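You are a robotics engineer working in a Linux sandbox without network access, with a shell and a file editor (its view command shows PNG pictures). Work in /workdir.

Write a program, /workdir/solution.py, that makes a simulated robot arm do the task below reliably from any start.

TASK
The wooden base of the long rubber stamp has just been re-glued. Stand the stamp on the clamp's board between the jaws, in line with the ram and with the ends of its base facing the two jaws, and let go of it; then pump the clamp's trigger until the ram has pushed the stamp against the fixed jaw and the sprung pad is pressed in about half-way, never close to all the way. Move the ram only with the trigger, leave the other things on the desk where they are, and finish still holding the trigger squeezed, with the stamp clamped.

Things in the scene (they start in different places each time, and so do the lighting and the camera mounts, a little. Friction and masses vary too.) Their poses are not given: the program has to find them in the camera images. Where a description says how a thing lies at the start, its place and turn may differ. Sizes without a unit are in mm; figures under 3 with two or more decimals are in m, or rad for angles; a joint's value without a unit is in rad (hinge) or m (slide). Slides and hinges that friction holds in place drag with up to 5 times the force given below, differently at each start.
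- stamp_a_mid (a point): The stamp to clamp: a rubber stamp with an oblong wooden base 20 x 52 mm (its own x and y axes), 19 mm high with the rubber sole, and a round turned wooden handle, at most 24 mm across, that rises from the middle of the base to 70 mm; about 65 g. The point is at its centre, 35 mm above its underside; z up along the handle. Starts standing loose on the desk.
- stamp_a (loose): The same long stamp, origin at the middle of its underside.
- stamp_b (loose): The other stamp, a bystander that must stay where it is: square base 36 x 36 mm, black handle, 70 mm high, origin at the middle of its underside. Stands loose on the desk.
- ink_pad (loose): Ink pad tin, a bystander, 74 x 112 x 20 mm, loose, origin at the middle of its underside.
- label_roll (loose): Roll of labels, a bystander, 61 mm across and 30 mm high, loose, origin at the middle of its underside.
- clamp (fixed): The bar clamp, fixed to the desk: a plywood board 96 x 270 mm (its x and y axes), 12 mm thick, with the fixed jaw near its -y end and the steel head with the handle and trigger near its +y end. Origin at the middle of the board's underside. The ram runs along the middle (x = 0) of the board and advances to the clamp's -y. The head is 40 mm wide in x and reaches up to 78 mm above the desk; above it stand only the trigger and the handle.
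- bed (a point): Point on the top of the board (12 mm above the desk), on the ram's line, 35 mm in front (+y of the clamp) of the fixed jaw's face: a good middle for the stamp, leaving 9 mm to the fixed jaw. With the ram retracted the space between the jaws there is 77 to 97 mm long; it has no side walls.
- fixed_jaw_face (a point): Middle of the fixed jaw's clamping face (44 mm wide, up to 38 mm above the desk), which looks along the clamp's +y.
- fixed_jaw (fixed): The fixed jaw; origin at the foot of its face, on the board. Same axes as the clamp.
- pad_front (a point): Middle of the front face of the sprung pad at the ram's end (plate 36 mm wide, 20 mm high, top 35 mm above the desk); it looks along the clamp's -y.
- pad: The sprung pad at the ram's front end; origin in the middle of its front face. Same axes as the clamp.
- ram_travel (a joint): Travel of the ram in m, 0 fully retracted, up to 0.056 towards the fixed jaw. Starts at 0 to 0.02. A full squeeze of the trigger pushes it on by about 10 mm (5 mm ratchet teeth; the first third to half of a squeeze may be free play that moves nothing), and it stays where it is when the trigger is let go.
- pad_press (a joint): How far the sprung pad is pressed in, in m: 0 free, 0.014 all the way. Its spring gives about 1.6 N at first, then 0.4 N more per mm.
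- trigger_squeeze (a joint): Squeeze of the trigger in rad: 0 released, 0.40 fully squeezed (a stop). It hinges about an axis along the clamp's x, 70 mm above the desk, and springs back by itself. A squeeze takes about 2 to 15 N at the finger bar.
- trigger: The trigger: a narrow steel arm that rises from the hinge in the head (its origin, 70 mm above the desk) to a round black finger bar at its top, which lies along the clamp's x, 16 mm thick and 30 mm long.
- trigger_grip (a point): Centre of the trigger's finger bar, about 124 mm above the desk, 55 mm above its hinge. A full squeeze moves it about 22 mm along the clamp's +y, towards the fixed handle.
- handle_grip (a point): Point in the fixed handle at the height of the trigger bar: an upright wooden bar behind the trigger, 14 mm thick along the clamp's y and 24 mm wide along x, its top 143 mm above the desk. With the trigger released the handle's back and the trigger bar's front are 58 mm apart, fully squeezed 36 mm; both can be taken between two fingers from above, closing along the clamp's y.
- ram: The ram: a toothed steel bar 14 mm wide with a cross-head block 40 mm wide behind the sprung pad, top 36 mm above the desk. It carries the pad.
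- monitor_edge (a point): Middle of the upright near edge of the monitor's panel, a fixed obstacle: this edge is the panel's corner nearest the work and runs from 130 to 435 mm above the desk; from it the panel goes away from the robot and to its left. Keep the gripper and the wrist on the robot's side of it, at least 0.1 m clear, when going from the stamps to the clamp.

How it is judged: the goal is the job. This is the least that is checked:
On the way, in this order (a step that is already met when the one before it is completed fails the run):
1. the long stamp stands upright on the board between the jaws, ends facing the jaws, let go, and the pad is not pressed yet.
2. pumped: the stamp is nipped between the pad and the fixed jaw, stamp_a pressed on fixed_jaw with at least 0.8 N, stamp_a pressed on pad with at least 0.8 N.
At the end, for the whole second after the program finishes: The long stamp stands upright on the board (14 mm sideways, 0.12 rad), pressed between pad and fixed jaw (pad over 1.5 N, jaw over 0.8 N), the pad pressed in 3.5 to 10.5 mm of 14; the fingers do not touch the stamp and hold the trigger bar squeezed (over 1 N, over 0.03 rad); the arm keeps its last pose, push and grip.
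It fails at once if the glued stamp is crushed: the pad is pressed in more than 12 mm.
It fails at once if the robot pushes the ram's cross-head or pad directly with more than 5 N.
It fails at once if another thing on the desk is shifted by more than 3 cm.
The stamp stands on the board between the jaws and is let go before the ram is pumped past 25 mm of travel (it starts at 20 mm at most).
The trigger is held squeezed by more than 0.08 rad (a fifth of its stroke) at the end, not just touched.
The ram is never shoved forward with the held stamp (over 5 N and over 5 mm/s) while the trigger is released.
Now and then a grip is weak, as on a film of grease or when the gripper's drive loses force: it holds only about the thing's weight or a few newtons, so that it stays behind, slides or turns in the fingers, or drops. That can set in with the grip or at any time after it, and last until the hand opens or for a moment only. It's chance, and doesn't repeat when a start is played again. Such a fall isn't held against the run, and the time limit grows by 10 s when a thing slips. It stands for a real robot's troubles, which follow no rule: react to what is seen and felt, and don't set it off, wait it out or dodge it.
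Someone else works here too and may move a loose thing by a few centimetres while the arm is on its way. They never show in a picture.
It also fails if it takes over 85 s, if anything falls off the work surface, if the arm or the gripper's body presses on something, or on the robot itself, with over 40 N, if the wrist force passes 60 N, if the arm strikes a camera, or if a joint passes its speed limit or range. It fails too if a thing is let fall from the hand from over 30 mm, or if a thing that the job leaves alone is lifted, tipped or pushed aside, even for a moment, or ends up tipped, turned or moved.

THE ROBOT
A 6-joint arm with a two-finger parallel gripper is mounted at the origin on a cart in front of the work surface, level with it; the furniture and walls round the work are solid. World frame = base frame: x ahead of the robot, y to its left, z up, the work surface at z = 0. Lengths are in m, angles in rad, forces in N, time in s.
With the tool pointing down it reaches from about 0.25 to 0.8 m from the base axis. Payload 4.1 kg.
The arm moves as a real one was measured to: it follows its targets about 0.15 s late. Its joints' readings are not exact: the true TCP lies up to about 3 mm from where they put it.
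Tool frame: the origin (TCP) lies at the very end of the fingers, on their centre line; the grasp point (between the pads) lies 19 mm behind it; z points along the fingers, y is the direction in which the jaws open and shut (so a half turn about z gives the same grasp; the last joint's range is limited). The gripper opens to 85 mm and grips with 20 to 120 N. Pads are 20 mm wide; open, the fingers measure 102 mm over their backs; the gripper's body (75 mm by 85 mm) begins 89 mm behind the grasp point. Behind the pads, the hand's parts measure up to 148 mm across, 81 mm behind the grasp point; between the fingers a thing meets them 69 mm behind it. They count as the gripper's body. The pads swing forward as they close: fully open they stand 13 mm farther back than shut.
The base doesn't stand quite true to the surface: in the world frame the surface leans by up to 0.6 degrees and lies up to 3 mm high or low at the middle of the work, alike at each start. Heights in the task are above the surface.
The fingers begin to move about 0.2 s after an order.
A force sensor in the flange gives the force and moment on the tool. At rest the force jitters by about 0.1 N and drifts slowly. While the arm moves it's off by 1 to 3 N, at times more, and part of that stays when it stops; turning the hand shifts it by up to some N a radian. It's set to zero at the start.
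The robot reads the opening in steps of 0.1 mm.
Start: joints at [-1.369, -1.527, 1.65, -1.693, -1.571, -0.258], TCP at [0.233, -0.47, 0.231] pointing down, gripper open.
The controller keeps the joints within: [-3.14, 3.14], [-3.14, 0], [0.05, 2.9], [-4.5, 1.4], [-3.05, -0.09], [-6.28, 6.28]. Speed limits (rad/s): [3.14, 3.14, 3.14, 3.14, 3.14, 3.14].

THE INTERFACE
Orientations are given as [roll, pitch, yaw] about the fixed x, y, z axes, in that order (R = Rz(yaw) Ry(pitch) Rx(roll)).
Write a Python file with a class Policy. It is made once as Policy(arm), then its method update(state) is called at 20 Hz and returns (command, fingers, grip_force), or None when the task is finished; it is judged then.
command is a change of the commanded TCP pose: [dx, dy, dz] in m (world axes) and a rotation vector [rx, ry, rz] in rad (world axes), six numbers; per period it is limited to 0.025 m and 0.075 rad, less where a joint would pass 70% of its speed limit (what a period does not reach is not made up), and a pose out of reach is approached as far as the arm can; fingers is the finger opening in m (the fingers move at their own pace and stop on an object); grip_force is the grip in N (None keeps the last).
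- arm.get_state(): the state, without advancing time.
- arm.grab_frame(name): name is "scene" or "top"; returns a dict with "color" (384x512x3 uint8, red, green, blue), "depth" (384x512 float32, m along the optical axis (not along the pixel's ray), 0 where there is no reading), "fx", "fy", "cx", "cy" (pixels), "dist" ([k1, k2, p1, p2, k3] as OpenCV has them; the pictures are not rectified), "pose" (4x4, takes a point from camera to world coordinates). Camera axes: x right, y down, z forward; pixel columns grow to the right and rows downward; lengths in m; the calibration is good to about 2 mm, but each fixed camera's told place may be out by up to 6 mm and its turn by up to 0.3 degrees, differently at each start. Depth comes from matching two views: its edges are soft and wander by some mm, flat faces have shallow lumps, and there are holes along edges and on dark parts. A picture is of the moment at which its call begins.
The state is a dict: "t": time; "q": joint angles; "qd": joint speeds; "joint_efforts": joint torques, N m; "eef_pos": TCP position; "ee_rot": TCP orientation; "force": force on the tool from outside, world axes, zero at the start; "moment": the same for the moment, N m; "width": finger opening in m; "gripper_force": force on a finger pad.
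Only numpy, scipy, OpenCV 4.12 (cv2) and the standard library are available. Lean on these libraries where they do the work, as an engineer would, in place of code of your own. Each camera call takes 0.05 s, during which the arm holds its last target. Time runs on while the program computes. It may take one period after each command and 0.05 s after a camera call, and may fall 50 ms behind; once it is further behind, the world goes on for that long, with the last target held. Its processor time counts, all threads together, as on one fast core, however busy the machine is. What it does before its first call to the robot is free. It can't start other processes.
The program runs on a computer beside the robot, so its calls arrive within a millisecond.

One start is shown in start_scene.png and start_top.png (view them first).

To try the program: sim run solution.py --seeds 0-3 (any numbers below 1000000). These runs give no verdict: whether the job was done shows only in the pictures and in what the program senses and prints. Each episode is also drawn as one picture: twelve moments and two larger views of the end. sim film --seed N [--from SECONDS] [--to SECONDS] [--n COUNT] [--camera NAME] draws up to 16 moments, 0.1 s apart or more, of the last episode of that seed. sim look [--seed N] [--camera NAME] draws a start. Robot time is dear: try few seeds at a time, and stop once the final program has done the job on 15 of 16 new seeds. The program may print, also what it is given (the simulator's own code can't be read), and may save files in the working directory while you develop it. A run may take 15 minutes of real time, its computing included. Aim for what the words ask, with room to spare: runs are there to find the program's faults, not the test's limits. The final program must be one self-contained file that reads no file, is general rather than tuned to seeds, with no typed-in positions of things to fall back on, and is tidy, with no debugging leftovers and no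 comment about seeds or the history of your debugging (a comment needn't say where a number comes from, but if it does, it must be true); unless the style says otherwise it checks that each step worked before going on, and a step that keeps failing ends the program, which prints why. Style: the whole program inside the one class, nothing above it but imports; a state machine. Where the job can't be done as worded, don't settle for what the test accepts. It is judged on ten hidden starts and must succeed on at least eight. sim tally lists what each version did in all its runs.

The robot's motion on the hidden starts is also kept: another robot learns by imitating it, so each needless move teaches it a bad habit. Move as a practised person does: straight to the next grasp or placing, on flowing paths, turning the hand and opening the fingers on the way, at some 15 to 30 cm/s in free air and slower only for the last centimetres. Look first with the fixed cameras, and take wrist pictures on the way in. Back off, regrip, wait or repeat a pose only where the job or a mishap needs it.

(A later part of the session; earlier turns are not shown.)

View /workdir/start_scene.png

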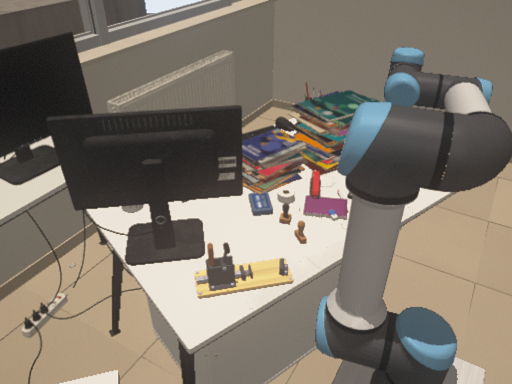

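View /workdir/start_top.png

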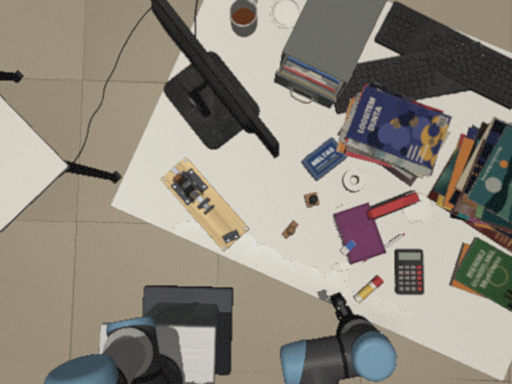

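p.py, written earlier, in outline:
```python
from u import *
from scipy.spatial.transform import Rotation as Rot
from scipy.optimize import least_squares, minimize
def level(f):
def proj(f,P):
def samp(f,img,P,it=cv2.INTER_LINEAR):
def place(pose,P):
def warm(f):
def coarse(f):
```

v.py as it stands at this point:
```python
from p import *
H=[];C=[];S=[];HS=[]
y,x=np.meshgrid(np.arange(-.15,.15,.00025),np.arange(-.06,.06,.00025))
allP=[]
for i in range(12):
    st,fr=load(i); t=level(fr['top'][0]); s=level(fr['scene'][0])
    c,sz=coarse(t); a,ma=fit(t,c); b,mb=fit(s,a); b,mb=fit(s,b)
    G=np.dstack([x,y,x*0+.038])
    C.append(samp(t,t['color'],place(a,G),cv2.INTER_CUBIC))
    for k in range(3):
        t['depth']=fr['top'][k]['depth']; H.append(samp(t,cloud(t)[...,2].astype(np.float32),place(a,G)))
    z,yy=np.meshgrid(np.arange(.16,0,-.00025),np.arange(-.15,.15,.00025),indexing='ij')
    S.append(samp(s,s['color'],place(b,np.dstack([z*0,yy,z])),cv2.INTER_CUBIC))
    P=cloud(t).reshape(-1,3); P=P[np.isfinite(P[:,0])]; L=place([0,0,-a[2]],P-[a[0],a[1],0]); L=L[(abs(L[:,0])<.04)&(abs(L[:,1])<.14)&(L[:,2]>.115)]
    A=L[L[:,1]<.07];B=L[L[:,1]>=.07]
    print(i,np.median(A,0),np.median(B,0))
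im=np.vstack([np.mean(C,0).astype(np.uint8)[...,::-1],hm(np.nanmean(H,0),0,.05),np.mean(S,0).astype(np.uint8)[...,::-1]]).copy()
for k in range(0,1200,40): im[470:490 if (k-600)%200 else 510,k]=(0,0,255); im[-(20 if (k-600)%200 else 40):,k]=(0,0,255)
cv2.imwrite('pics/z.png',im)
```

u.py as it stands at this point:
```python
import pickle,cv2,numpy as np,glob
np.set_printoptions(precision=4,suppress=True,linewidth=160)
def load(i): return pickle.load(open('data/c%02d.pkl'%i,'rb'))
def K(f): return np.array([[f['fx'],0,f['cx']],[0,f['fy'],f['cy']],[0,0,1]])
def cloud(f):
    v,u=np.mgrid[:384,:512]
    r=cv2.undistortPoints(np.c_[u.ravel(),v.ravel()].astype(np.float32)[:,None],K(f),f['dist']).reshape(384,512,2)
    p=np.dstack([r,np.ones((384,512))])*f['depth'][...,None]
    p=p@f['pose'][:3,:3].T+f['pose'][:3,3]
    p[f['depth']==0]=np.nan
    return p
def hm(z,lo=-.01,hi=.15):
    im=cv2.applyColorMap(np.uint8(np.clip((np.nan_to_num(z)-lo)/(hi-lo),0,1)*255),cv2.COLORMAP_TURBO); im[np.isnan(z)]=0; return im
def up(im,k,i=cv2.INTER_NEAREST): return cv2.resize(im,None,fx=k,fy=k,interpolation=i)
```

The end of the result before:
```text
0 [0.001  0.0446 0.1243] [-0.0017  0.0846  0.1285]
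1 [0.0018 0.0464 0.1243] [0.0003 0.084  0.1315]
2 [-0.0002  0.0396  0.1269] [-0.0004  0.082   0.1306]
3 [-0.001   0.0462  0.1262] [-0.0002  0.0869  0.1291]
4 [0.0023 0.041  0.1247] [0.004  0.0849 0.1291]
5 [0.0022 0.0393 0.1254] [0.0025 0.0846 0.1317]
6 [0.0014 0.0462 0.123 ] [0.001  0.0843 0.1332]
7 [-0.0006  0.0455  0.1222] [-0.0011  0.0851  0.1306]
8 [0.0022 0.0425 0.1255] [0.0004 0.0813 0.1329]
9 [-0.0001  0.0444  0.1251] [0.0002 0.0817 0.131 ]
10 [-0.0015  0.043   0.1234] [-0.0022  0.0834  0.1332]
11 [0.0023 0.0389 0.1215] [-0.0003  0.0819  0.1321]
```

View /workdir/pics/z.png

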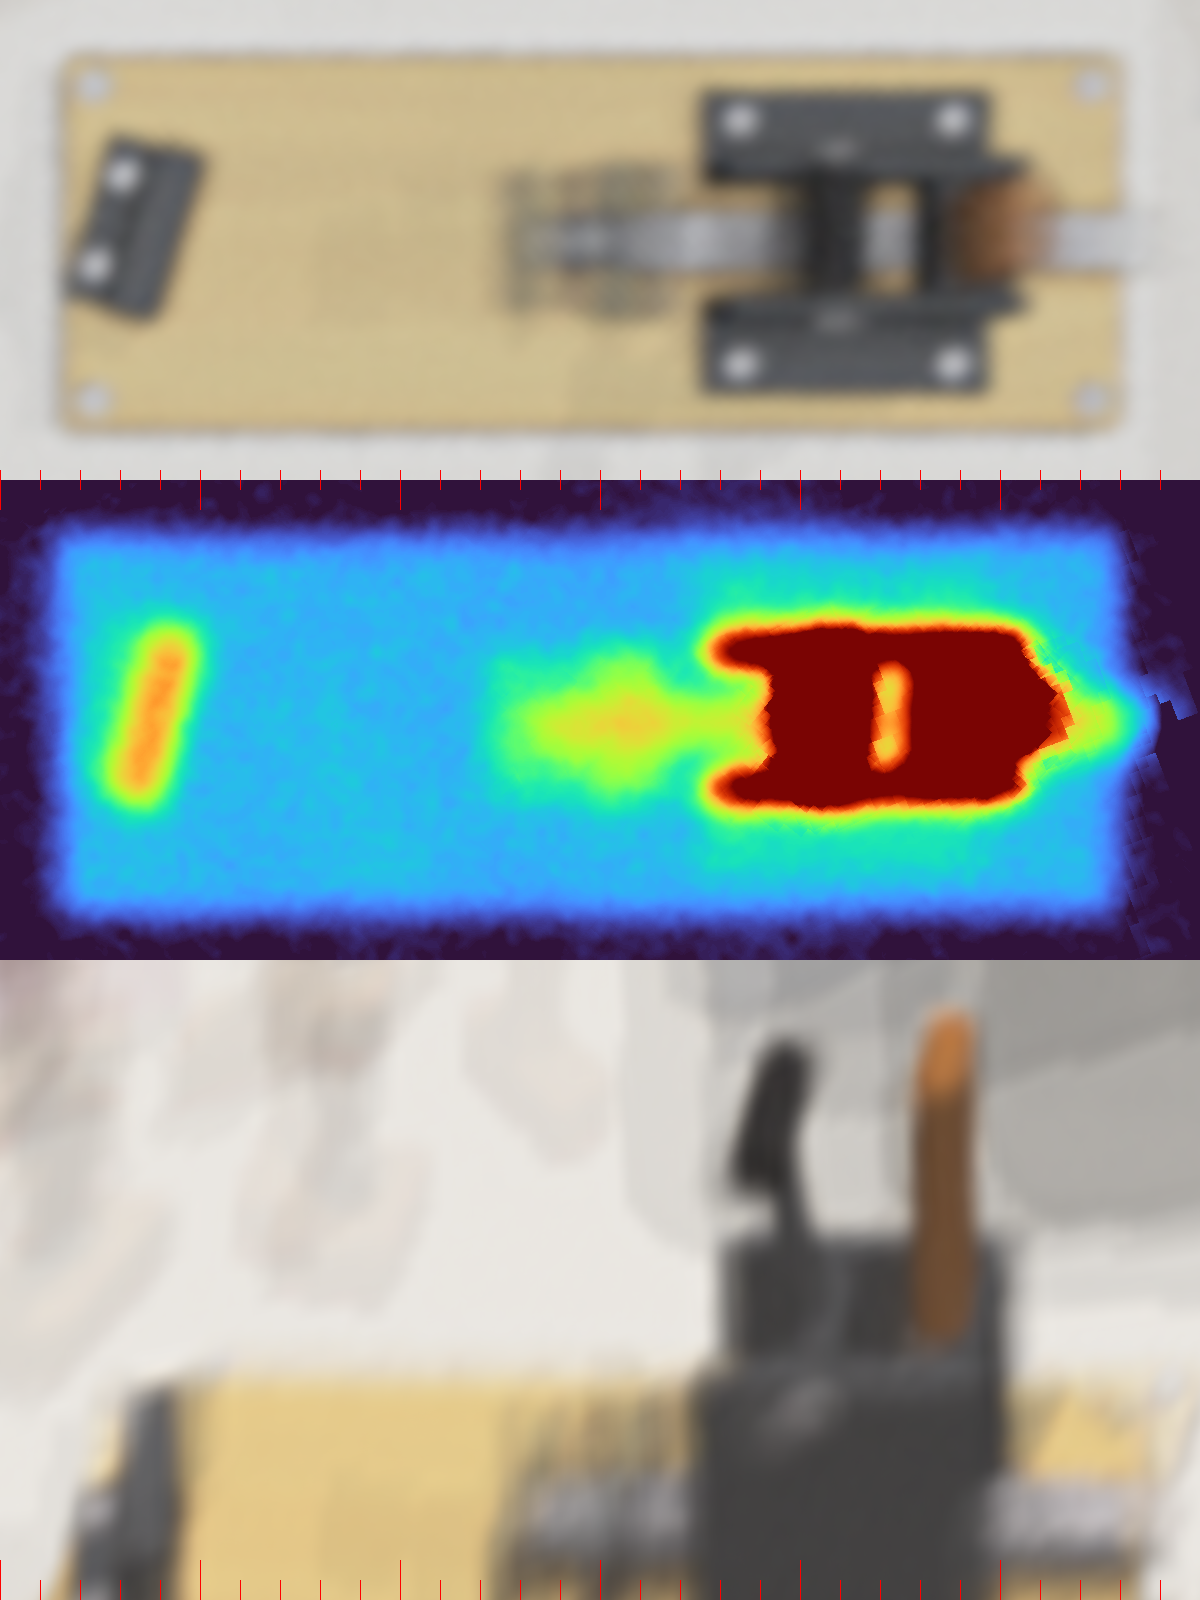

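```bash
cd /workdir; cat > v.py <<'E'
from p import *
S=[];T=[]
for i in range(12):
    st,fr=load(i); t=level(fr['top'][0]); s=level(fr['scene'][0])
    out=[]
    for f in (t,s):
        p=cloud(f); c=f['color']/f['white']; r=(c[...,0]-c[...,2])/c[...,0]
        m=(r>.3)&(p[...,2]>.05)&(p[...,2]<.08)&(p[...,0]<.57)&(p[...,0]>.3)&(p[...,1]<-.25)&(p[...,1]>-.5)&(c[...,1]>c[...,2]+.05)
        n,l,ss,_=cv2.connectedComponentsWithStats(m.astype(np.uint8)); k=1+ss[1:,4].argmax()
        out.append(np.mean(p[l==k],0)); 
    print(i,out)
    o=out[1].copy(); d=o-s['pose'][:3,3]; d[2]=0; d/=np.linalg.norm(d); o=o+d*.006; o[2]=0
    z,u=np.meshgrid(np.arange(.09,-.02,-.0003),np.arange(-.045,.045,.0003),indexing='ij')
    im=samp(s,s['color'],o+u[...,None]*[d[1],-d[0],0]+z[...,None]*[0,0,1],cv2.INTER_CUBIC)[...,::-1].copy()
    for zz in range(0,80,10): im[int((.09-zz/1e3)/.0003),:15]=(0,0,255)
    S.append(im)
P=cloud(t); m=(P[...,2]>.2)&(P[...,2]<.5)&(P[...,0]>.5)&(P[...,1]>-.4)&(P[...,1]<.1); Q=P[m]; print(Q[np.argsort(Q[:,0])[:5]])
cv2.imwrite('pics/z.png',np.vstack([np.hstack(S[k:k+4]) for k in (0,4,8)]))
cv2.imwrite('pics/h.png',up(hm(P[...,2],0,.3),2))
E
python3 v.py
```

View /workdir/pics/z.png

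View /workdir/pics/h.png

```text
0 [array([ 0.5415, -0.394 ,  0.0631]), array([ 0.5394, -0.3948,  0.0625])]
1 [array([ 0.4547, -0.3535,  0.0617]), array([ 0.4506, -0.3478,  0.0607])]
2 [array([ 0.4745, -0.3785,  0.0627]), array([ 0.4719, -0.3678,  0.06  ])]
3 [array([ 0.5223, -0.3733,  0.0636]), array([ 0.5252, -0.3685,  0.0578])]
4 [array([ 0.4594, -0.2656,  0.0613]), array([ 0.4634, -0.2606,  0.0616])]
5 [array([ 0.5193, -0.4187,  0.0617]), array([ 0.5254, -0.421 ,  0.059 ])]
6 [array([ 0.4313, -0.4351,  0.0642]), array([ 0.4365, -0.4323,  0.0616])]
7 [array([ 0.3458, -0.3451,  0.0625]), array([ 0.3466, -0.3352,  0.0605])]
8 [array([ 0.3932, -0.4026,  0.0617]), array([ 0.3963, -0.3982,  0.0611])]
9 [array([ 0.4666, -0.3511,  0.063 ]), array([ 0.4674, -0.3425,  0.0587])]
10 [array([ 0.5039, -0.3993,  0.0623]), array([ 0.4927, -0.3997,  0.0581])]
11 [array([ 0.4308, -0.3422,  0.0606]), array([ 0.43  , -0.3383,  0.0585])]
[[ 0.6001 -0.2984  0.3883]
 [ 0.6004 -0.2972  0.4154]
 [ 0.6008 -0.298   0.3981]
 [ 0.6008 -0.2959  0.3978]
 [ 0.6009 -0.3001  0.3973]]
/workdir/v.py:7: RuntimeWarning: divide by zero encountered in divide
  p=cloud(f); c=f['color']/f['white']; r=(c[...,0]-c[...,2])/c[...,0]
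/workdir/v.py:7: RuntimeWarning: invalid value encountered in divide
  p=cloud(f); c=f['color']/f['white']; r=(c[...,0]-c[...,2])/c[...,0]
```

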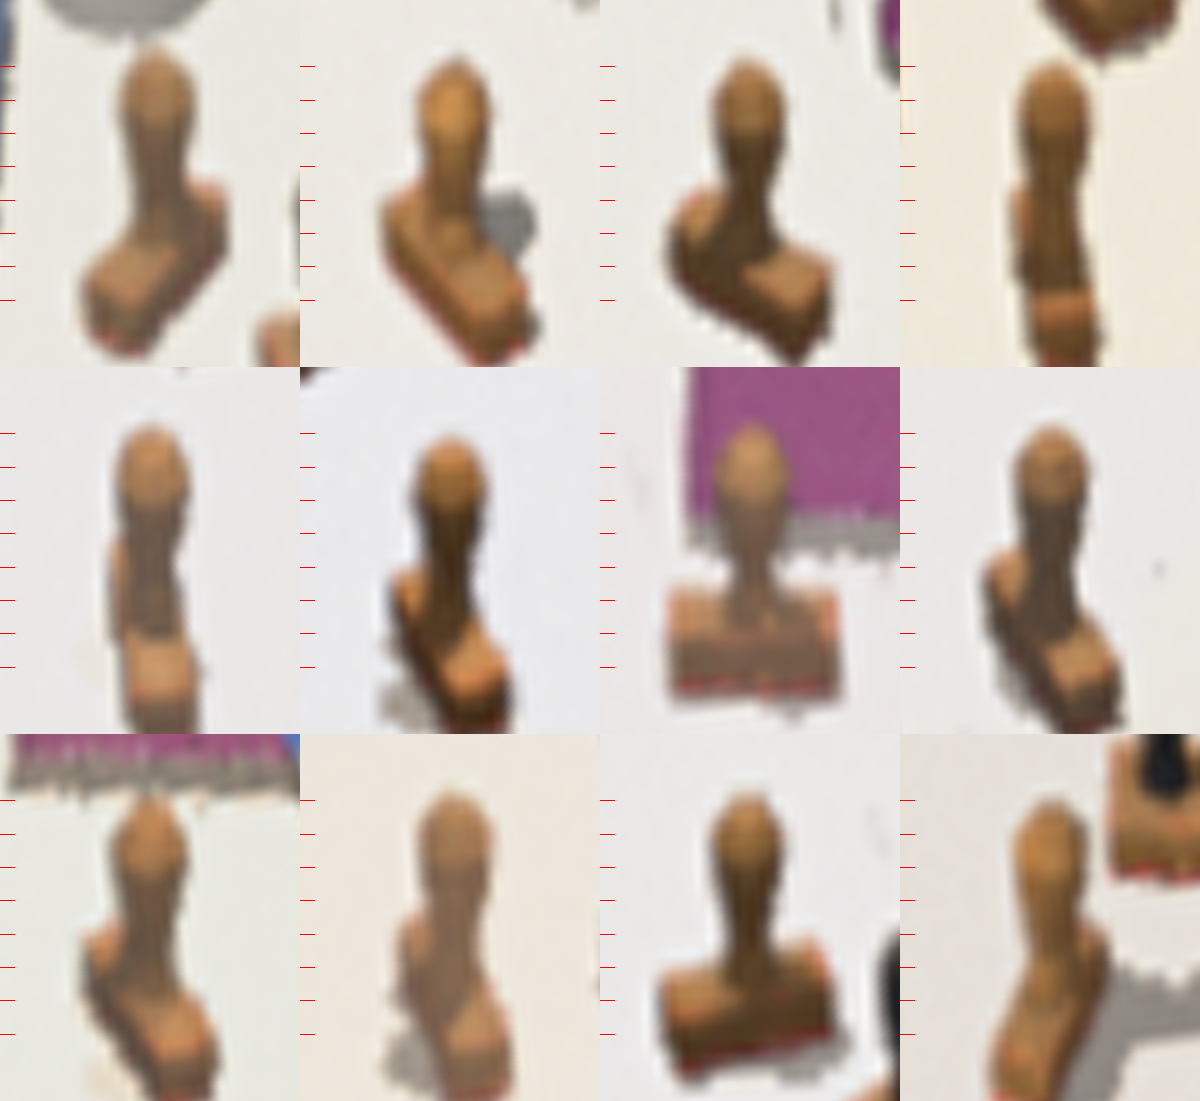

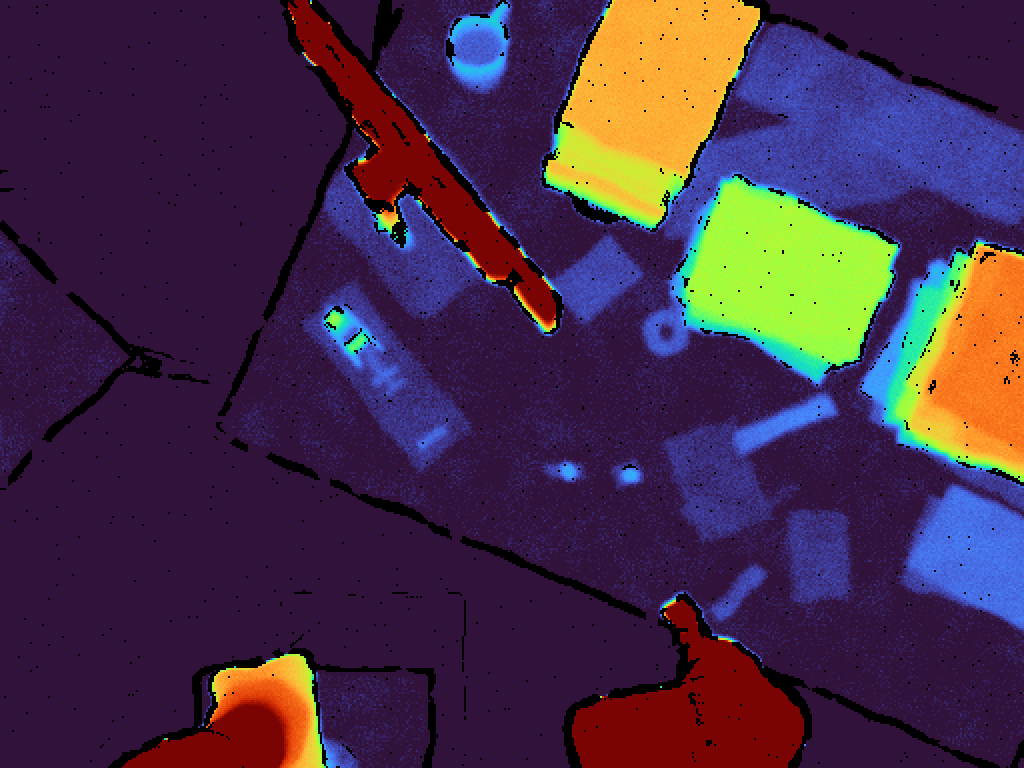

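```bash
cd /workdir; cat > solution.py <<'E'
import cv2
import numpy as np
from scipy.interpolate import BSpline
from scipy.optimize import least_squares
from scipy.spatial.transform import Rotation


class Policy:
    DT = 0.05
    LEAN = Rotation.from_euler("y", 0.45, degrees=True)
    LEAN_PIVOT = np.array([0.45, -0.15, 0.0])

    BOARD = np.array([0.048, 0.135, 0.012])
    JAW_Y = -0.1045
    BED_Y = JAW_Y + 0.037
    HANDLE_BACK_Y = 0.092
    RELEASED, SQUEEZED = 0.058, 0.036
    TRIGGER_Z = 0.108

    GRASP_Z = 0.006
    CARRY_Z = 0.105
    STAMP_OPENING = 0.050
    FULL_OPENING = 0.085
    MONITOR_CLEARANCE = 0.16

    def __init__(self, arm):
        self.arm = arm
        self.state, self.since = self.survey, 0.0
        self.goal = self.sent = None
        self.velocity = np.zeros(3)
        self.fingers, self.grip = self.FULL_OPENING, 40.0
        self.cameras = {}
        self.looked = 0.0
        ring = np.linspace(0, 2 * np.pi, 14, endpoint=False)
        turned = lambda profile: np.array([[r * np.cos(a), r * np.sin(a), z] for r, z in profile for a in ring])
        self.stamp_parts = [
            self.box(0.010, 0.026, 0.019),
            turned([(0.008, 0.019), (0.0065, 0.031)]),
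            turned([(0.0065, 0.031), (0.0115, 0.054), (0.012, 0.059), (0.0095, 0.0655), (0.005, 0.0695)])]

    # ---------------------------------------------------------------- main loop
    def update(self, state):
        self.sense(state)
        if self.sent is None:
            self.goal = np.r_[self.tcp, self.yaw]
            self.sent = (self.tcp.copy(), self.turn)
        self.state()
        if self.state is None:
            return None
        return self.command(), self.fingers, self.grip

    def sense(self, state):
        self.t, self.width, self.pinch = state["t"], state["width"], state["gripper_force"]
        self.tcp = self.to_desk(state["eef_pos"])
        self.turn = self.LEAN.inv() * Rotation.from_euler("xyz", state["ee_rot"])
        self.yaw = self.turn.as_euler("xyz")[2]
        self.force = np.asarray(state["force"])

    def command(self):
        position, turn = self.sent
        step = self.goal[:3] - position
        spin = (Rotation.from_euler("xyz", [np.pi, 0, self.goal[3]]) * turn.inv()).as_rotvec()
        step /= max(1, np.linalg.norm(step) / 0.022)
        spin /= max(1, np.linalg.norm(spin) / 0.065)
        self.sent = (position + step, Rotation.from_rotvec(spin) * turn)
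        return np.r_[self.LEAN.apply(step), self.LEAN.apply(spin)]

    def enter(self, state):
        self.state, self.since = state, self.t

    def stop(self, why):
        print(why)
        self.state = None

    # ---------------------------------------------------------------- states
    def survey(self):
        top, scene = self.grab("top"), self.grab("scene")
        self.clamp = self.fit_board(top, self.guess_board(top))
        seen = self.fit_board(scene, self.clamp)
        self.cameras["scene"]["pose"][:2, 3] += self.clamp[:2] - seen[:2]
        shift = 0.4 * (seen[:2] - self.clamp[:2])
        for camera in self.cameras.values():
            camera["pose"][:2, 3] += shift
        self.clamp[:2] += shift
        self.stamp, score = self.find_stamp(top)
        self.monitor = self.find_monitor(top)
        self.sense(self.arm.get_state())
        self.plan_reach()

    def plan_reach(self):
        x, y, yaw = self.stamp
        self.fingers = self.STAMP_OPENING
        self.plan([[x, y, 0.13], [x, y, 0.07], [x, y, self.GRASP_Z]], self.nearest_yaw(yaw + np.pi / 2), turn_by=0.1)
        self.enter(self.reach)

    def reach(self):
        if self.follow() and np.linalg.norm(self.tcp - self.goal[:3]) < 0.004:
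            self.fingers = 0.0
            self.enter(self.grasp)

    def grasp(self):
        if self.pinch > 10 and self.width < 0.03:
            bed = self.place(self.clamp, [0, self.BED_Y, self.BOARD[2] + self.GRASP_Z + 0.004])
            a, b = np.r_[self.goal[:2], self.CARRY_Z], np.r_[bed[:2], self.CARRY_Z]
            across = self.round_monitor(a, b)
            self.plan([a - [0, 0, 0.05], *across, b - [0, 0, 0.04], bed], self.nearest_yaw(self.clamp[2] + np.pi / 2),
                      turn_from=0.06, turn_by=0.06, end_speed=0.015)
            self.enter(self.carry)
        elif self.t - self.since > 2:
            self.stop("no grip")

    def carry(self):
        self.rest_force = self.force
        if self.follow():
            self.enter(self.set_down)

    def set_down(self):
        self.goal[2] -= 0.015 * self.DT
        if self.force[2] - self.rest_force[2] > 3 or self.t - self.since > 1:
            self.goal[2] = self.tcp[2]
            self.fingers = self.STAMP_OPENING
            self.enter(self.release)

    def release(self):
        if self.width > 0.036:
            grip = self.place(self.clamp, [0, self.HANDLE_BACK_Y - self.RELEASED / 2, self.TRIGGER_Z])
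            x, y = self.goal[:2]
            self.plan([[x, y, 0.09], [x, y, 0.175], [*grip[:2], 0.185], [*grip[:2], 0.14], grip],
                      self.nearest_yaw(self.clamp[2]), turn_from=0.07, turn_by=0.05)
            self.enter(self.to_trigger)

    def to_trigger(self):
        if self.tcp[2] > 0.09:
            self.fingers = self.FULL_OPENING
        if self.follow():
            self.stop("done")

    # ---------------------------------------------------------------- motion
    def nearest_yaw(self, yaw):
        return self.goal[3] + self.wrap(yaw - self.goal[3])

    def round_monitor(self, a, b):
        points = np.linspace(a, b, max(3, int(np.linalg.norm(b - a) / 0.06) + 2))
        for point in points[1:-1]:
            away = point[:2] - self.monitor
            point[:2] = self.monitor + away * max(1, self.MONITOR_CLEARANCE / np.linalg.norm(away))
        return points

    def plan(self, points, yaw, turn_from=0.0, turn_by=0.0, end_speed=0.0, top_speed=0.27, accel=0.7):
        speed = np.linalg.norm(self.velocity)
        lead = [self.goal[:3] + 0.12 * self.velocity] if speed > 0.02 else []
        control = np.array([self.goal[:3], *lead, *points])
        degree = min(2, len(control) - 1)
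        knots = np.r_[[0] * degree, np.linspace(0, 1, len(control) - degree + 1), [1] * degree]
        path = BSpline(knots, control, degree)(np.linspace(0, 1, 200))
        ds = np.maximum(np.linalg.norm(np.diff(path, axis=0), axis=1), 1e-7)
        s = np.r_[0, np.cumsum(ds)]
        u = np.clip((s - turn_from) / max(s[-1] - turn_from - turn_by, 0.3 * s[-1]), 0, 1)
        yaws = self.goal[3] + (yaw - self.goal[3]) * u * u * (3 - 2 * u)
        bend = np.linalg.norm(np.gradient(np.gradient(path, s, axis=0), s, axis=0), axis=1)
        v = np.minimum(np.sqrt(1.5 * accel / (bend + 1e-6)), 1.2 / (np.abs(np.gradient(yaws, s)) + 1e-6))
        v = np.minimum(np.minimum(v, top_speed), 0.04 + 4 * (s[-1] - s))
        v[0], v[-1] = speed, end_speed
        for i in range(1, len(v)):
            v[i] = min(v[i], np.sqrt(v[i - 1] ** 2 + 2 * accel * ds[i - 1]))
        for i in range(len(v) - 2, 0, -1):
            v[i] = min(v[i], np.sqrt(v[i + 1] ** 2 + 2 * accel * ds[i]))
        self.times = self.t + np.r_[0, np.cumsum(2 * ds / (v[1:] + v[:-1]))]
        self.path = np.c_[path, yaws]

    def follow(self):
        at = lambda t: np.array([np.interp(t, self.times, column) for column in self.path.T])
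        self.goal = at(self.t + self.DT)
        self.velocity = (at(self.t + 2 * self.DT) - self.goal)[:3] / self.DT
        return self.t + self.DT >= self.times[-1]

    # ---------------------------------------------------------------- geometry
    @staticmethod
    def wrap(angle):
        return (angle + np.pi / 2) % np.pi - np.pi / 2

    @staticmethod
    def box(half_x, half_y, height):
        return np.array([[x, y, z] for x in (-half_x, half_x) for y in (-half_y, half_y) for z in (0, height)])

    @staticmethod
    def place(pose, points):
        c, s = np.cos(pose[2]), np.sin(pose[2])
        return np.asarray(points, float) @ [[c, s, 0], [-s, c, 0], [0, 0, 1]] + [pose[0], pose[1], 0]

    def local(self, pose, points):
        return self.place([0, 0, -pose[2]], np.asarray(points) - [pose[0], pose[1], 0])

    def to_desk(self, point):
        return self.LEAN.inv().apply(point - self.LEAN_PIVOT) + self.LEAN_PIVOT

    # ---------------------------------------------------------------- cameras
    def grab(self, name):
        frame = self.arm.grab_frame(name)
        self.t = self.looked = self.arm.get_state()["t"]
        if name not in self.cameras:
            self.cameras[name] = self.level_camera(frame)
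        camera = self.cameras[name]
        return dict(camera, rgb=frame["color"] / camera["white"], depth=frame["depth"])

    def level_camera(self, frame):
        matrix = np.array([[frame["fx"], 0, frame["cx"]], [0, frame["fy"], frame["cy"]], [0, 0, 1]])
        rows, cols = frame["depth"].shape
        maps = cv2.initInverseRectificationMap(matrix, np.asarray(frame["dist"]), None, np.eye(3), (cols, rows), cv2.CV_32FC1)
        camera = dict(matrix=matrix, dist=np.asarray(frame["dist"]), pose=np.array(frame["pose"]),
                      rays=np.dstack([*maps, np.ones((rows, cols), np.float32)]))
        points = self.cloud(dict(camera, depth=frame["depth"]))
        desk = (np.abs(points[..., 2]) < 0.025) & (points[..., 0] > 0.1) & (np.hypot(points[..., 0], points[..., 1]) < 0.9)
        camera["white"] = np.median(frame["color"][desk], axis=0).astype(np.float32)
        desk &= cv2.inRange(frame["color"], camera["white"].astype(float) - 20, camera["white"].astype(float) + 20) > 0
        points = points[cv2.erode(desk.astype(np.uint8), np.ones((5, 5))) > 0].astype(float)
        slope = np.linalg.lstsq(np.c_[points[:, :2], np.ones(len(points))], points[:, 2], rcond=None)[0]
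        normal = np.r_[-slope[:2], 1] / np.linalg.norm(np.r_[slope[:2], 1])
        pose = camera["pose"]
        pose[:3, :3] = Rotation.from_rotvec(np.cross(normal, [0, 0, 1])).as_matrix() @ pose[:3, :3]
        pose[:3, 3] = [*self.to_desk(pose[:3, 3])[:2], normal @ (pose[:3, 3] - points.mean(axis=0))]
        return camera

    @staticmethod
    def cloud(view):
        depth = np.where(view["depth"] > 0, view["depth"], np.nan).astype(np.float32)
        return cv2.transform(view["rays"] * depth[..., None], view["pose"][:3])

    @staticmethod
    def project(view, points):
        seen = (points - view["pose"][:3, 3]) @ view["pose"][:3, :3]
        pixels = cv2.projectPoints(seen.reshape(-1, 3), np.zeros(3), np.zeros(3), view["matrix"], view["dist"])[0]
        return pixels.reshape(*points.shape[:-1], 2).astype(np.float32)

    def sample(self, view, image, points):
        return cv2.remap(image, self.project(view, points), None, cv2.INTER_LINEAR)

    # ---------------------------------------------------------------- clamp
    def guess_board(self, view):
        points = self.cloud(view)
        red, green, blue = cv2.split(view["rgb"])
        wood = (red - blue > 0.15) & (green - blue > 0.1) & (green > 0.6) & (np.abs(points[..., 2] - self.BOARD[2]) < 0.015)
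        _, labels, stats, _ = cv2.connectedComponentsWithStats(cv2.morphologyEx(wood.astype(np.uint8), cv2.MORPH_CLOSE, np.ones((3, 3))))
        board = points[wood & (labels == 1 + stats[1:, cv2.CC_STAT_AREA].argmax())]
        (x, y), size, angle = cv2.minAreaRect(np.ascontiguousarray(board[:, :2]))
        pose = np.array([x, y, np.radians(angle) + (np.pi / 2 if size[0] > size[1] else 0)])
        tall = self.local(pose, points[(points[..., 2] > 0.06) & (points[..., 2] < 0.16)])
        tall = tall[(np.abs(tall[:, :2]) < [0.03, self.BOARD[1]]).all(axis=1)]
        if tall[:, 1].mean() < 0:
            pose[2] += np.pi
        return pose

    def fit_board(self, view, pose):
        warmth = view["rgb"][..., 0] - view["rgb"][..., 2]
        across = np.linspace(-0.009, 0.009, 19)
        side, end = np.linspace(-0.115, 0.115, 40), np.r_[np.linspace(-0.036, -0.022, 8), np.linspace(0.022, 0.036, 8)]
        pose = pose.copy()
        for _ in range(4):
            rows, offsets = [], []
            for normal, along in (([1, 0, 0], side), ([-1, 0, 0], side), ([0, 1, 0], end), ([0, -1, 0], end)):
                normal = np.array(normal)
                middle, outward = normal * self.BOARD, self.place([0, 0, pose[2]], normal)
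                middle[2] = 0 if outward @ (view["pose"][:3, 3] - self.place(pose, middle)) > 0 else self.BOARD[2]
                grid = middle + along[:, None, None] * np.cross([0, 0, 1], normal) + across[:, None] * normal
                drop = np.maximum(-np.diff(self.sample(view, warmth, self.place(pose, grid))), 0) ** 2 + 1e-9
                offsets.append(drop @ (across[1:] + across[:-1]) / 2 / drop.sum(axis=1))
                rows.append(np.c_[np.tile(outward[:2], (len(along), 1)), -along])
            rows, offsets = np.vstack(rows), np.concatenate(offsets)
            pose += least_squares(lambda d: rows @ d - offsets, np.zeros(3), jac=lambda d: rows.copy(), loss="soft_l1", f_scale=0.001).x
        return pose

    def find_monitor(self, view):
        points = self.cloud(view)
        tall = points[(points[..., 2] > 0.3) & (points[..., 2] < 0.46) & (points[..., 0] > self.tcp[0] + 0.2)][:, :2]
        return np.median(tall[np.argsort(np.linalg.norm(tall - self.stamp[:2], axis=1))[:15]], axis=0)

    # ---------------------------------------------------------------- stamp
    @staticmethod
    def brownness(rgb):
        red, green, blue = cv2.split(rgb)
        return np.minimum(red - green, 2 * (green - blue)) / (red + 0.03)

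    def find_stamp(self, view):
        points = self.cloud(view)
        knob = (self.brownness(view["rgb"]) > 0.12) & (points[..., 2] > 0.048) & (points[..., 2] < 0.09)
        count, labels, stats, _ = cv2.connectedComponentsWithStats(knob.astype(np.uint8))
        best = None, 0.0
        for i in range(1, count):
            if 12 < stats[i, cv2.CC_STAT_AREA] < 200:
                x, y, _ = points[labels == i].mean(axis=0)
                found = self.fit_stamp(view, np.array([x, y, 0]))
                best = max(best, found, key=lambda fit: fit[1])
        return best

    def fit_stamp(self, view, guess, z=0.0):
        size, fine = 56, 4
        corner = np.round(self.project(view, np.array([*guess[:2], z + 0.03]))).astype(int) - size // 2
        centre = tuple(map(float, corner + (size - 1) / 2))
        seen = np.clip((self.brownness(cv2.getRectSubPix(view["rgb"], (size, size), centre)) - 0.02) / 0.16, 0, 1)
        vertices = np.vstack(self.stamp_parts) + [0, 0, z]
        splits = np.cumsum([len(part) for part in self.stamp_parts])[:-1]

        def draw(pose):
            canvas = np.zeros((size * fine, size * fine), np.uint8)
            pixels = (self.project(view, self.place(pose, vertices)) - corner + 0.5) * fine - 0.5
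            for part in np.split(np.round(pixels * 16).astype(np.int32), splits):
                cv2.fillConvexPoly(canvas, cv2.convexHull(part), 255, shift=4)
            return cv2.GaussianBlur(cv2.resize(canvas, (size, size), interpolation=cv2.INTER_AREA) / np.float32(255), (5, 5), 0.8)

        def slopes(pose):
            return np.array([(draw(pose + d) - draw(pose - d)).ravel() / (2 * d.sum()) for d in np.diag([0.001, 0.001, 0.06])]).T

        start = max((np.array([*guess[:2], yaw]) for yaw in np.arange(0, np.pi, np.pi / 10)), key=lambda pose: (draw(pose) * (seen - 0.5)).sum())
        pose = least_squares(lambda pose: (draw(pose) - seen).ravel(), start, slopes, method="lm", x_scale=[0.001, 0.001, 0.06], max_nfev=8).x
        model = draw(pose)
        near = cv2.dilate(model, np.ones((5, 5))) > 0.5
        self.dbg = (seen, model)
        return pose, np.minimum(model, seen)[near].sum() / np.maximum(model, seen)[near].sum()
E
cat > off.py <<'E'
from u import *
import time,sys
from solution import Policy
class Arm:
    def __init__(s,i): s.st,s.fr=load(i); s.k={'top':0,'scene':0}
    def get_state(s): return s.st
    def grab_frame(s,n): s.k[n]+=1; return s.fr[n][(s.k[n]-1)%len(s.fr[n])]
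if __name__=='__main__':
  ims=[]
  for i in range(12):
    a=Arm(i); P=Policy(a); t=time.process_time(); P.update(a.st); t=time.process_time()-t
    v=P.grab('top'); p1,s1=P.fit_stamp(v,P.stamp); d1=P.dbg
    v=P.grab('scene'); t2=time.process_time(); p2,s2=P.fit_stamp(v,P.stamp); t2=time.process_time()-t2; d2=P.dbg
    print(i,'%.2f %.3f'%(t,t2),P.clamp,P.monitor,p1,'%.2f %.2f'%(s1,s2),(p2-p1)[:2]*1e3,P.wrap(p2[2]-p1[2]).round(3),P.find_stamp(v)[1])
    ims.append(np.hstack([np.dstack([d[0],d[0],d[1]]) for d in (d1,d2)]))
  cv2.imwrite('pics/z.png',up(np.vstack([np.hstack(ims[k:k+3]) for k in range(0,12,3)])*255,4))
E
OMP_NUM_THREADS=1 python3 off.py
```

View /workdir/pics/z.png

```text
0 0.24 0.010 [ 0.4835 -0.249   5.3886] [ 0.6078 -0.3108] [ 0.545  -0.3982 -0.1053] 0.77 0.81 [-1.365  -0.0353] 0.102 0.81192166
1 0.21 0.012 [ 0.4989 -0.1247  5.4317] [ 0.6028 -0.301 ] [ 0.4534 -0.3565  1.0764] 0.81 0.82 [ 0.6628 -1.0694] -0.096 0.8254654
2 0.25 0.008 [ 0.5306 -0.0734  5.7049] [ 0.6055 -0.2998] [ 0.4748 -0.3788  1.31  ] 0.76 0.79 [-2.3801  3.6791] -0.122 0.78642863
3 0.21 0.008 [ 0.5367 -0.0367  5.9048] [ 0.603  -0.3029] [ 0.5241 -0.3731  0.5973] 0.76 0.80 [-1.1143  2.3444] -0.032 0.8058189
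4 0.26 0.010 [ 0.5743 -0.0674  5.4228] [ 0.6018 -0.2977] [ 0.4629 -0.2644  0.5932] 0.81 0.75 [ 1.3652 -2.6729] -0.016 0.7563079
5 0.21 0.011 [ 0.527  -0.1111  5.5367] [ 0.6086 -0.3007] [ 0.5228 -0.4228  0.838 ] 0.81 0.79 [-2.0809 -0.2541] -0.1 0.79295605
6 0.19 0.006 [ 0.4732 -0.188   5.5917] [ 0.6019 -0.2997] [ 0.4343 -0.4393  1.9314] 0.72 0.77 [-0.5707  1.4097] -0.003 0.77328813
7 0.20 0.011 [ 0.4645 -0.19    5.5099] [ 0.5956 -0.2973] [ 0.3477 -0.3446  0.8953] 0.78 0.80 [-1.7508  1.5434] -0.128 0.79584956
8 0.25 0.009 [ 0.4681 -0.1008  5.8152] [ 0.6039 -0.3035] [ 0.395  -0.4019  0.8727] 0.79 0.82 [-1.4222 -0.0494] -0.103 0.82285637
9 0.22 0.009 [ 0.4689 -0.1843  5.4611] [ 0.6024 -0.3039] [ 0.4686 -0.3472  0.7661] 0.75 0.85 [-1.6114 -1.068 ] -0.063 0.8486737
10 0.23 0.012 [ 0.4623 -0.1772  5.8088] [ 0.607  -0.3011] [ 0.5019 -0.4029  2.3215] 0.81 0.77 [-2.5655  0.8197] -0.061 0.7686129
11 0.21 0.010 [ 0.56   -0.0907  5.3993] [ 0.6    -0.3008] [ 0.4298 -0.3407  0.0347] 0.80 0.83 [ 0.4608 -0.2969] 0.078 0.82734716
[ WARN:0@4.379] global loadsave.cpp:1063 imwrite_ Unsupported depth image for selected encoder is fallbacked to CV_8U.
```

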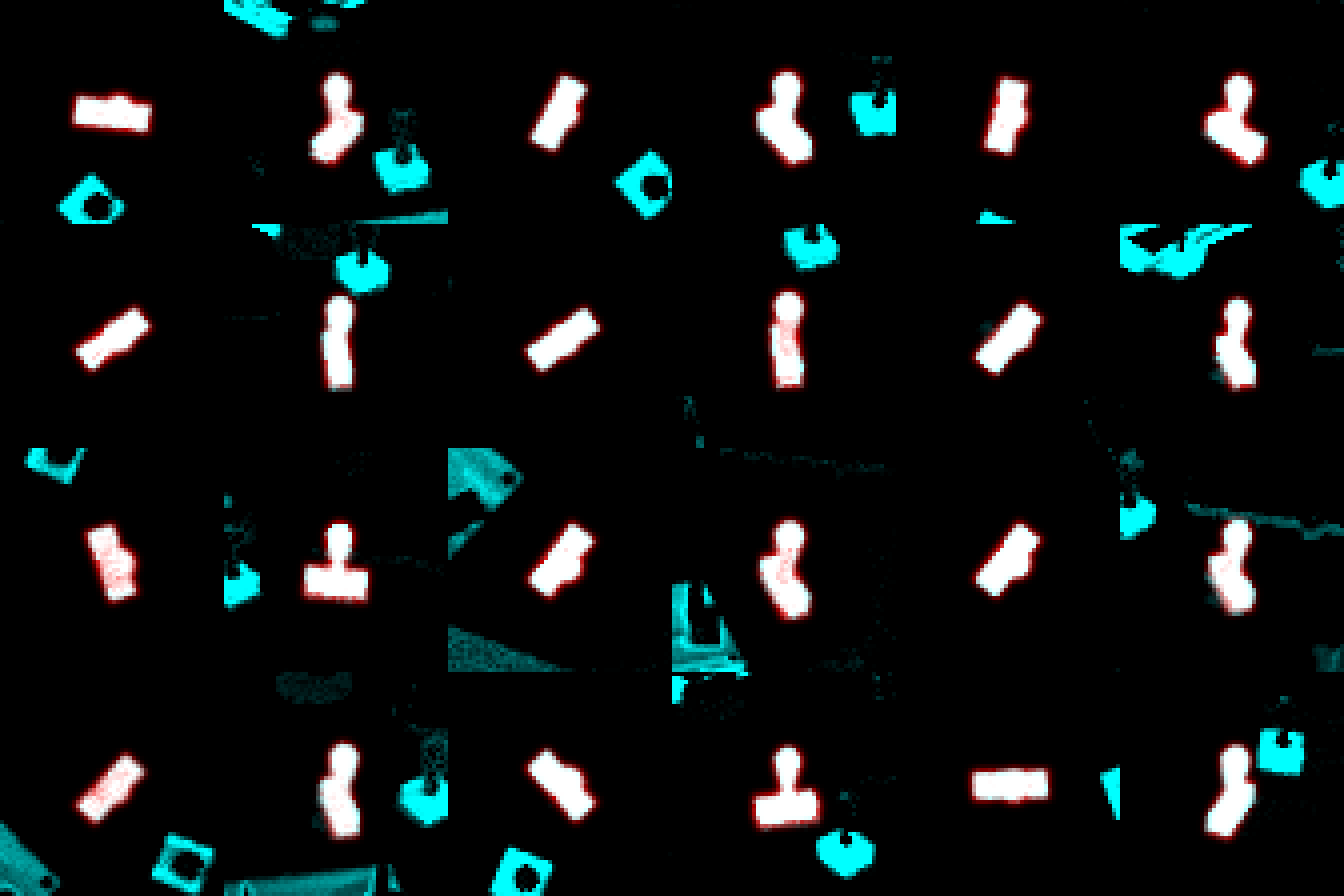

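```bash
cd /workdir; cat > exp1.py <<'E'
import sys,pickle,glob,numpy as np
sys.path.insert(0,'/workdir')
ns={}; exec(open('/workdir/solution.py').read(),ns); Base=ns['Policy']
class Policy(Base):
    def __init__(s,arm):
        super().__init__(arm); s.log=[]; s.frames=[]; s.n=0; s.k=0
    def snap(s,names=('scene',)):
        for n in names:
            st=s.arm.get_state(); s.frames.append((n,s.state.__name__,st,s.arm.grab_frame(n)))
    def update(s,st):
        r=super().update(st)
        s.log.append((st,s.state.__name__ if s.state else '',s.goal.copy(),s.fingers,s.tcp.copy()))
        s.k+=1
        if r is None:
            pickle.dump((s.log,s.frames,s.cameras,s.clamp,s.stamp),open('data/e%02d.pkl'%len(glob.glob('data/e*.pkl')),'wb'))
        elif s.state.__name__ in('reach','carry','to_trigger') and s.k%8==0: s.snap(('scene','top'))
        return r
    def to_trigger(s):
        if s.tcp[2]>.09: s.fingers=.085
        if s.follow(): s.enter(s.shift)
    def shift(s):
        s.fingers=max(.036-.002,s.fingers-.001)
        w=min(s.width,.058)
        ax=s.place([0,0,s.clamp[2]],[0,1,0])
        if s.t-s.since<.3: s.f0=s.force; s.off=0
        f=(s.force-s.f0)@ax
        if s.width<.06: s.off+=np.clip(f*.00005,-.0005,.0005)
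        s.goal[:3]=s.place(s.clamp,[0,s.HANDLE_BACK_Y-w/2+s.off,s.TRIGGER_Z])
        if s.t-s.since>4: print('off',s.off,s.width); s.snap(('scene','top')); s.enter(s.opening)
    def opening(s):
        s.fingers=.085
        if s.t-s.since>.9: s.snap(); s.enter(s.closing)
    def closing(s):
        s.n+=0
        s.fingers=max(.034,s.fingers-(.001 if s.n in(0,2,3) else 1))
        if s.k%5==0: s.snap()
        if s.t-s.since>(3.8 if s.n in (0,2,3) else 1.3):
            s.n+=1; s.snap(('scene','top'))
            if s.n>=3: s.stop('done')
            else: s.enter(s.opening)
E
sim run exp1.py --seeds 0-0; ls pics
```

```text
seed 0: stopped at 24.32 s: the program stopped with an error, or used up its computing time (24.32 s, 0.12 s of it while the program computed)
  peaks (forces smoothed over 0.04 s; joint_speed as a share of its limit): {'wrist_N': 33.9, 'joint_speed': 0.5}
  printed:
    Traceback (most recent call last):
      File "/workdir/exp1.py", line 15, in update
        pickle.dump((s.log,s.frames,s.cameras,s.clamp,s.stamp),open('data/e%02d.pkl'%len(glob.glob('data/e*.pkl')),'wb'))
        ~~~~~~~~~~~^^^^^^^^^^^^^^^^^^^^^^^^^^^^^^^^^^^^^^^^^^^^^^^^^^^^^^^^^^^^^^^^^^^^^^^^^^^^^^^^^^^^^^^^^^^^^^^^^^^^^^
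    OSError: [Errno 27] File too large
    off 0.0020302276249147496 0.034584000000000004
    done
seed 0 drawn, picture: /workdir/pics/film_13_0.png
1 run
film_13_0.png
h.png
look_1.png
scs.png
tops.png
z.png
```

View /workdir/pics/film_13_0.png

```bash
cd /workdir; ls -la data | tail -3
```

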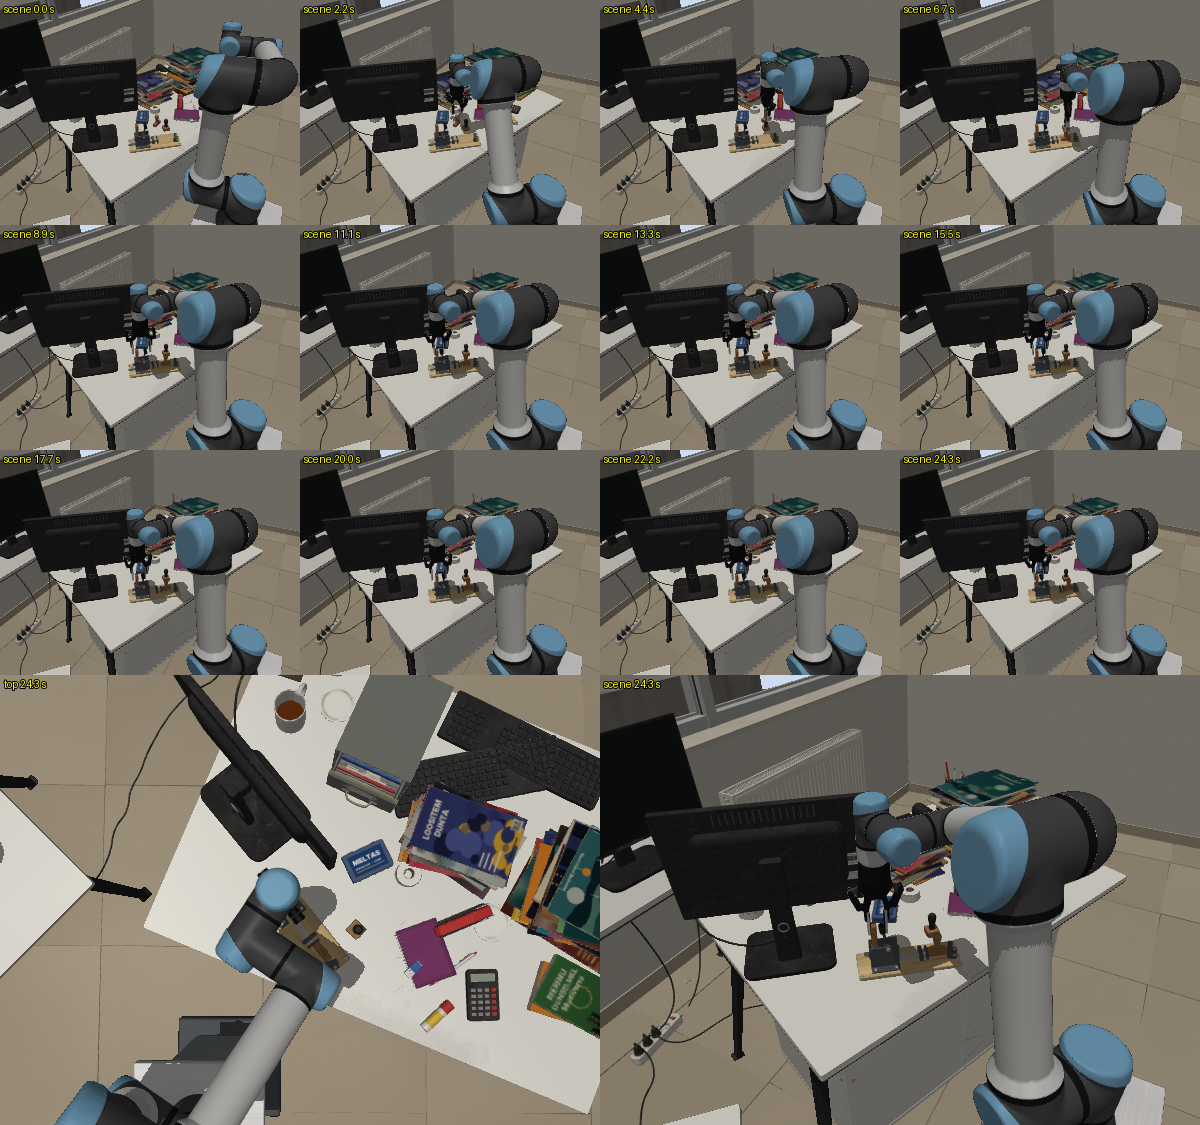

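```text
-rw-r--r-- 1 agent agent  8260636 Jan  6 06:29 c10.pkl
-rw-r--r-- 1 agent agent  8260636 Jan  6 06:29 c11.pkl
-rw-r--r-- 1 agent agent 67108864 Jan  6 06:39 e00.pkl
```

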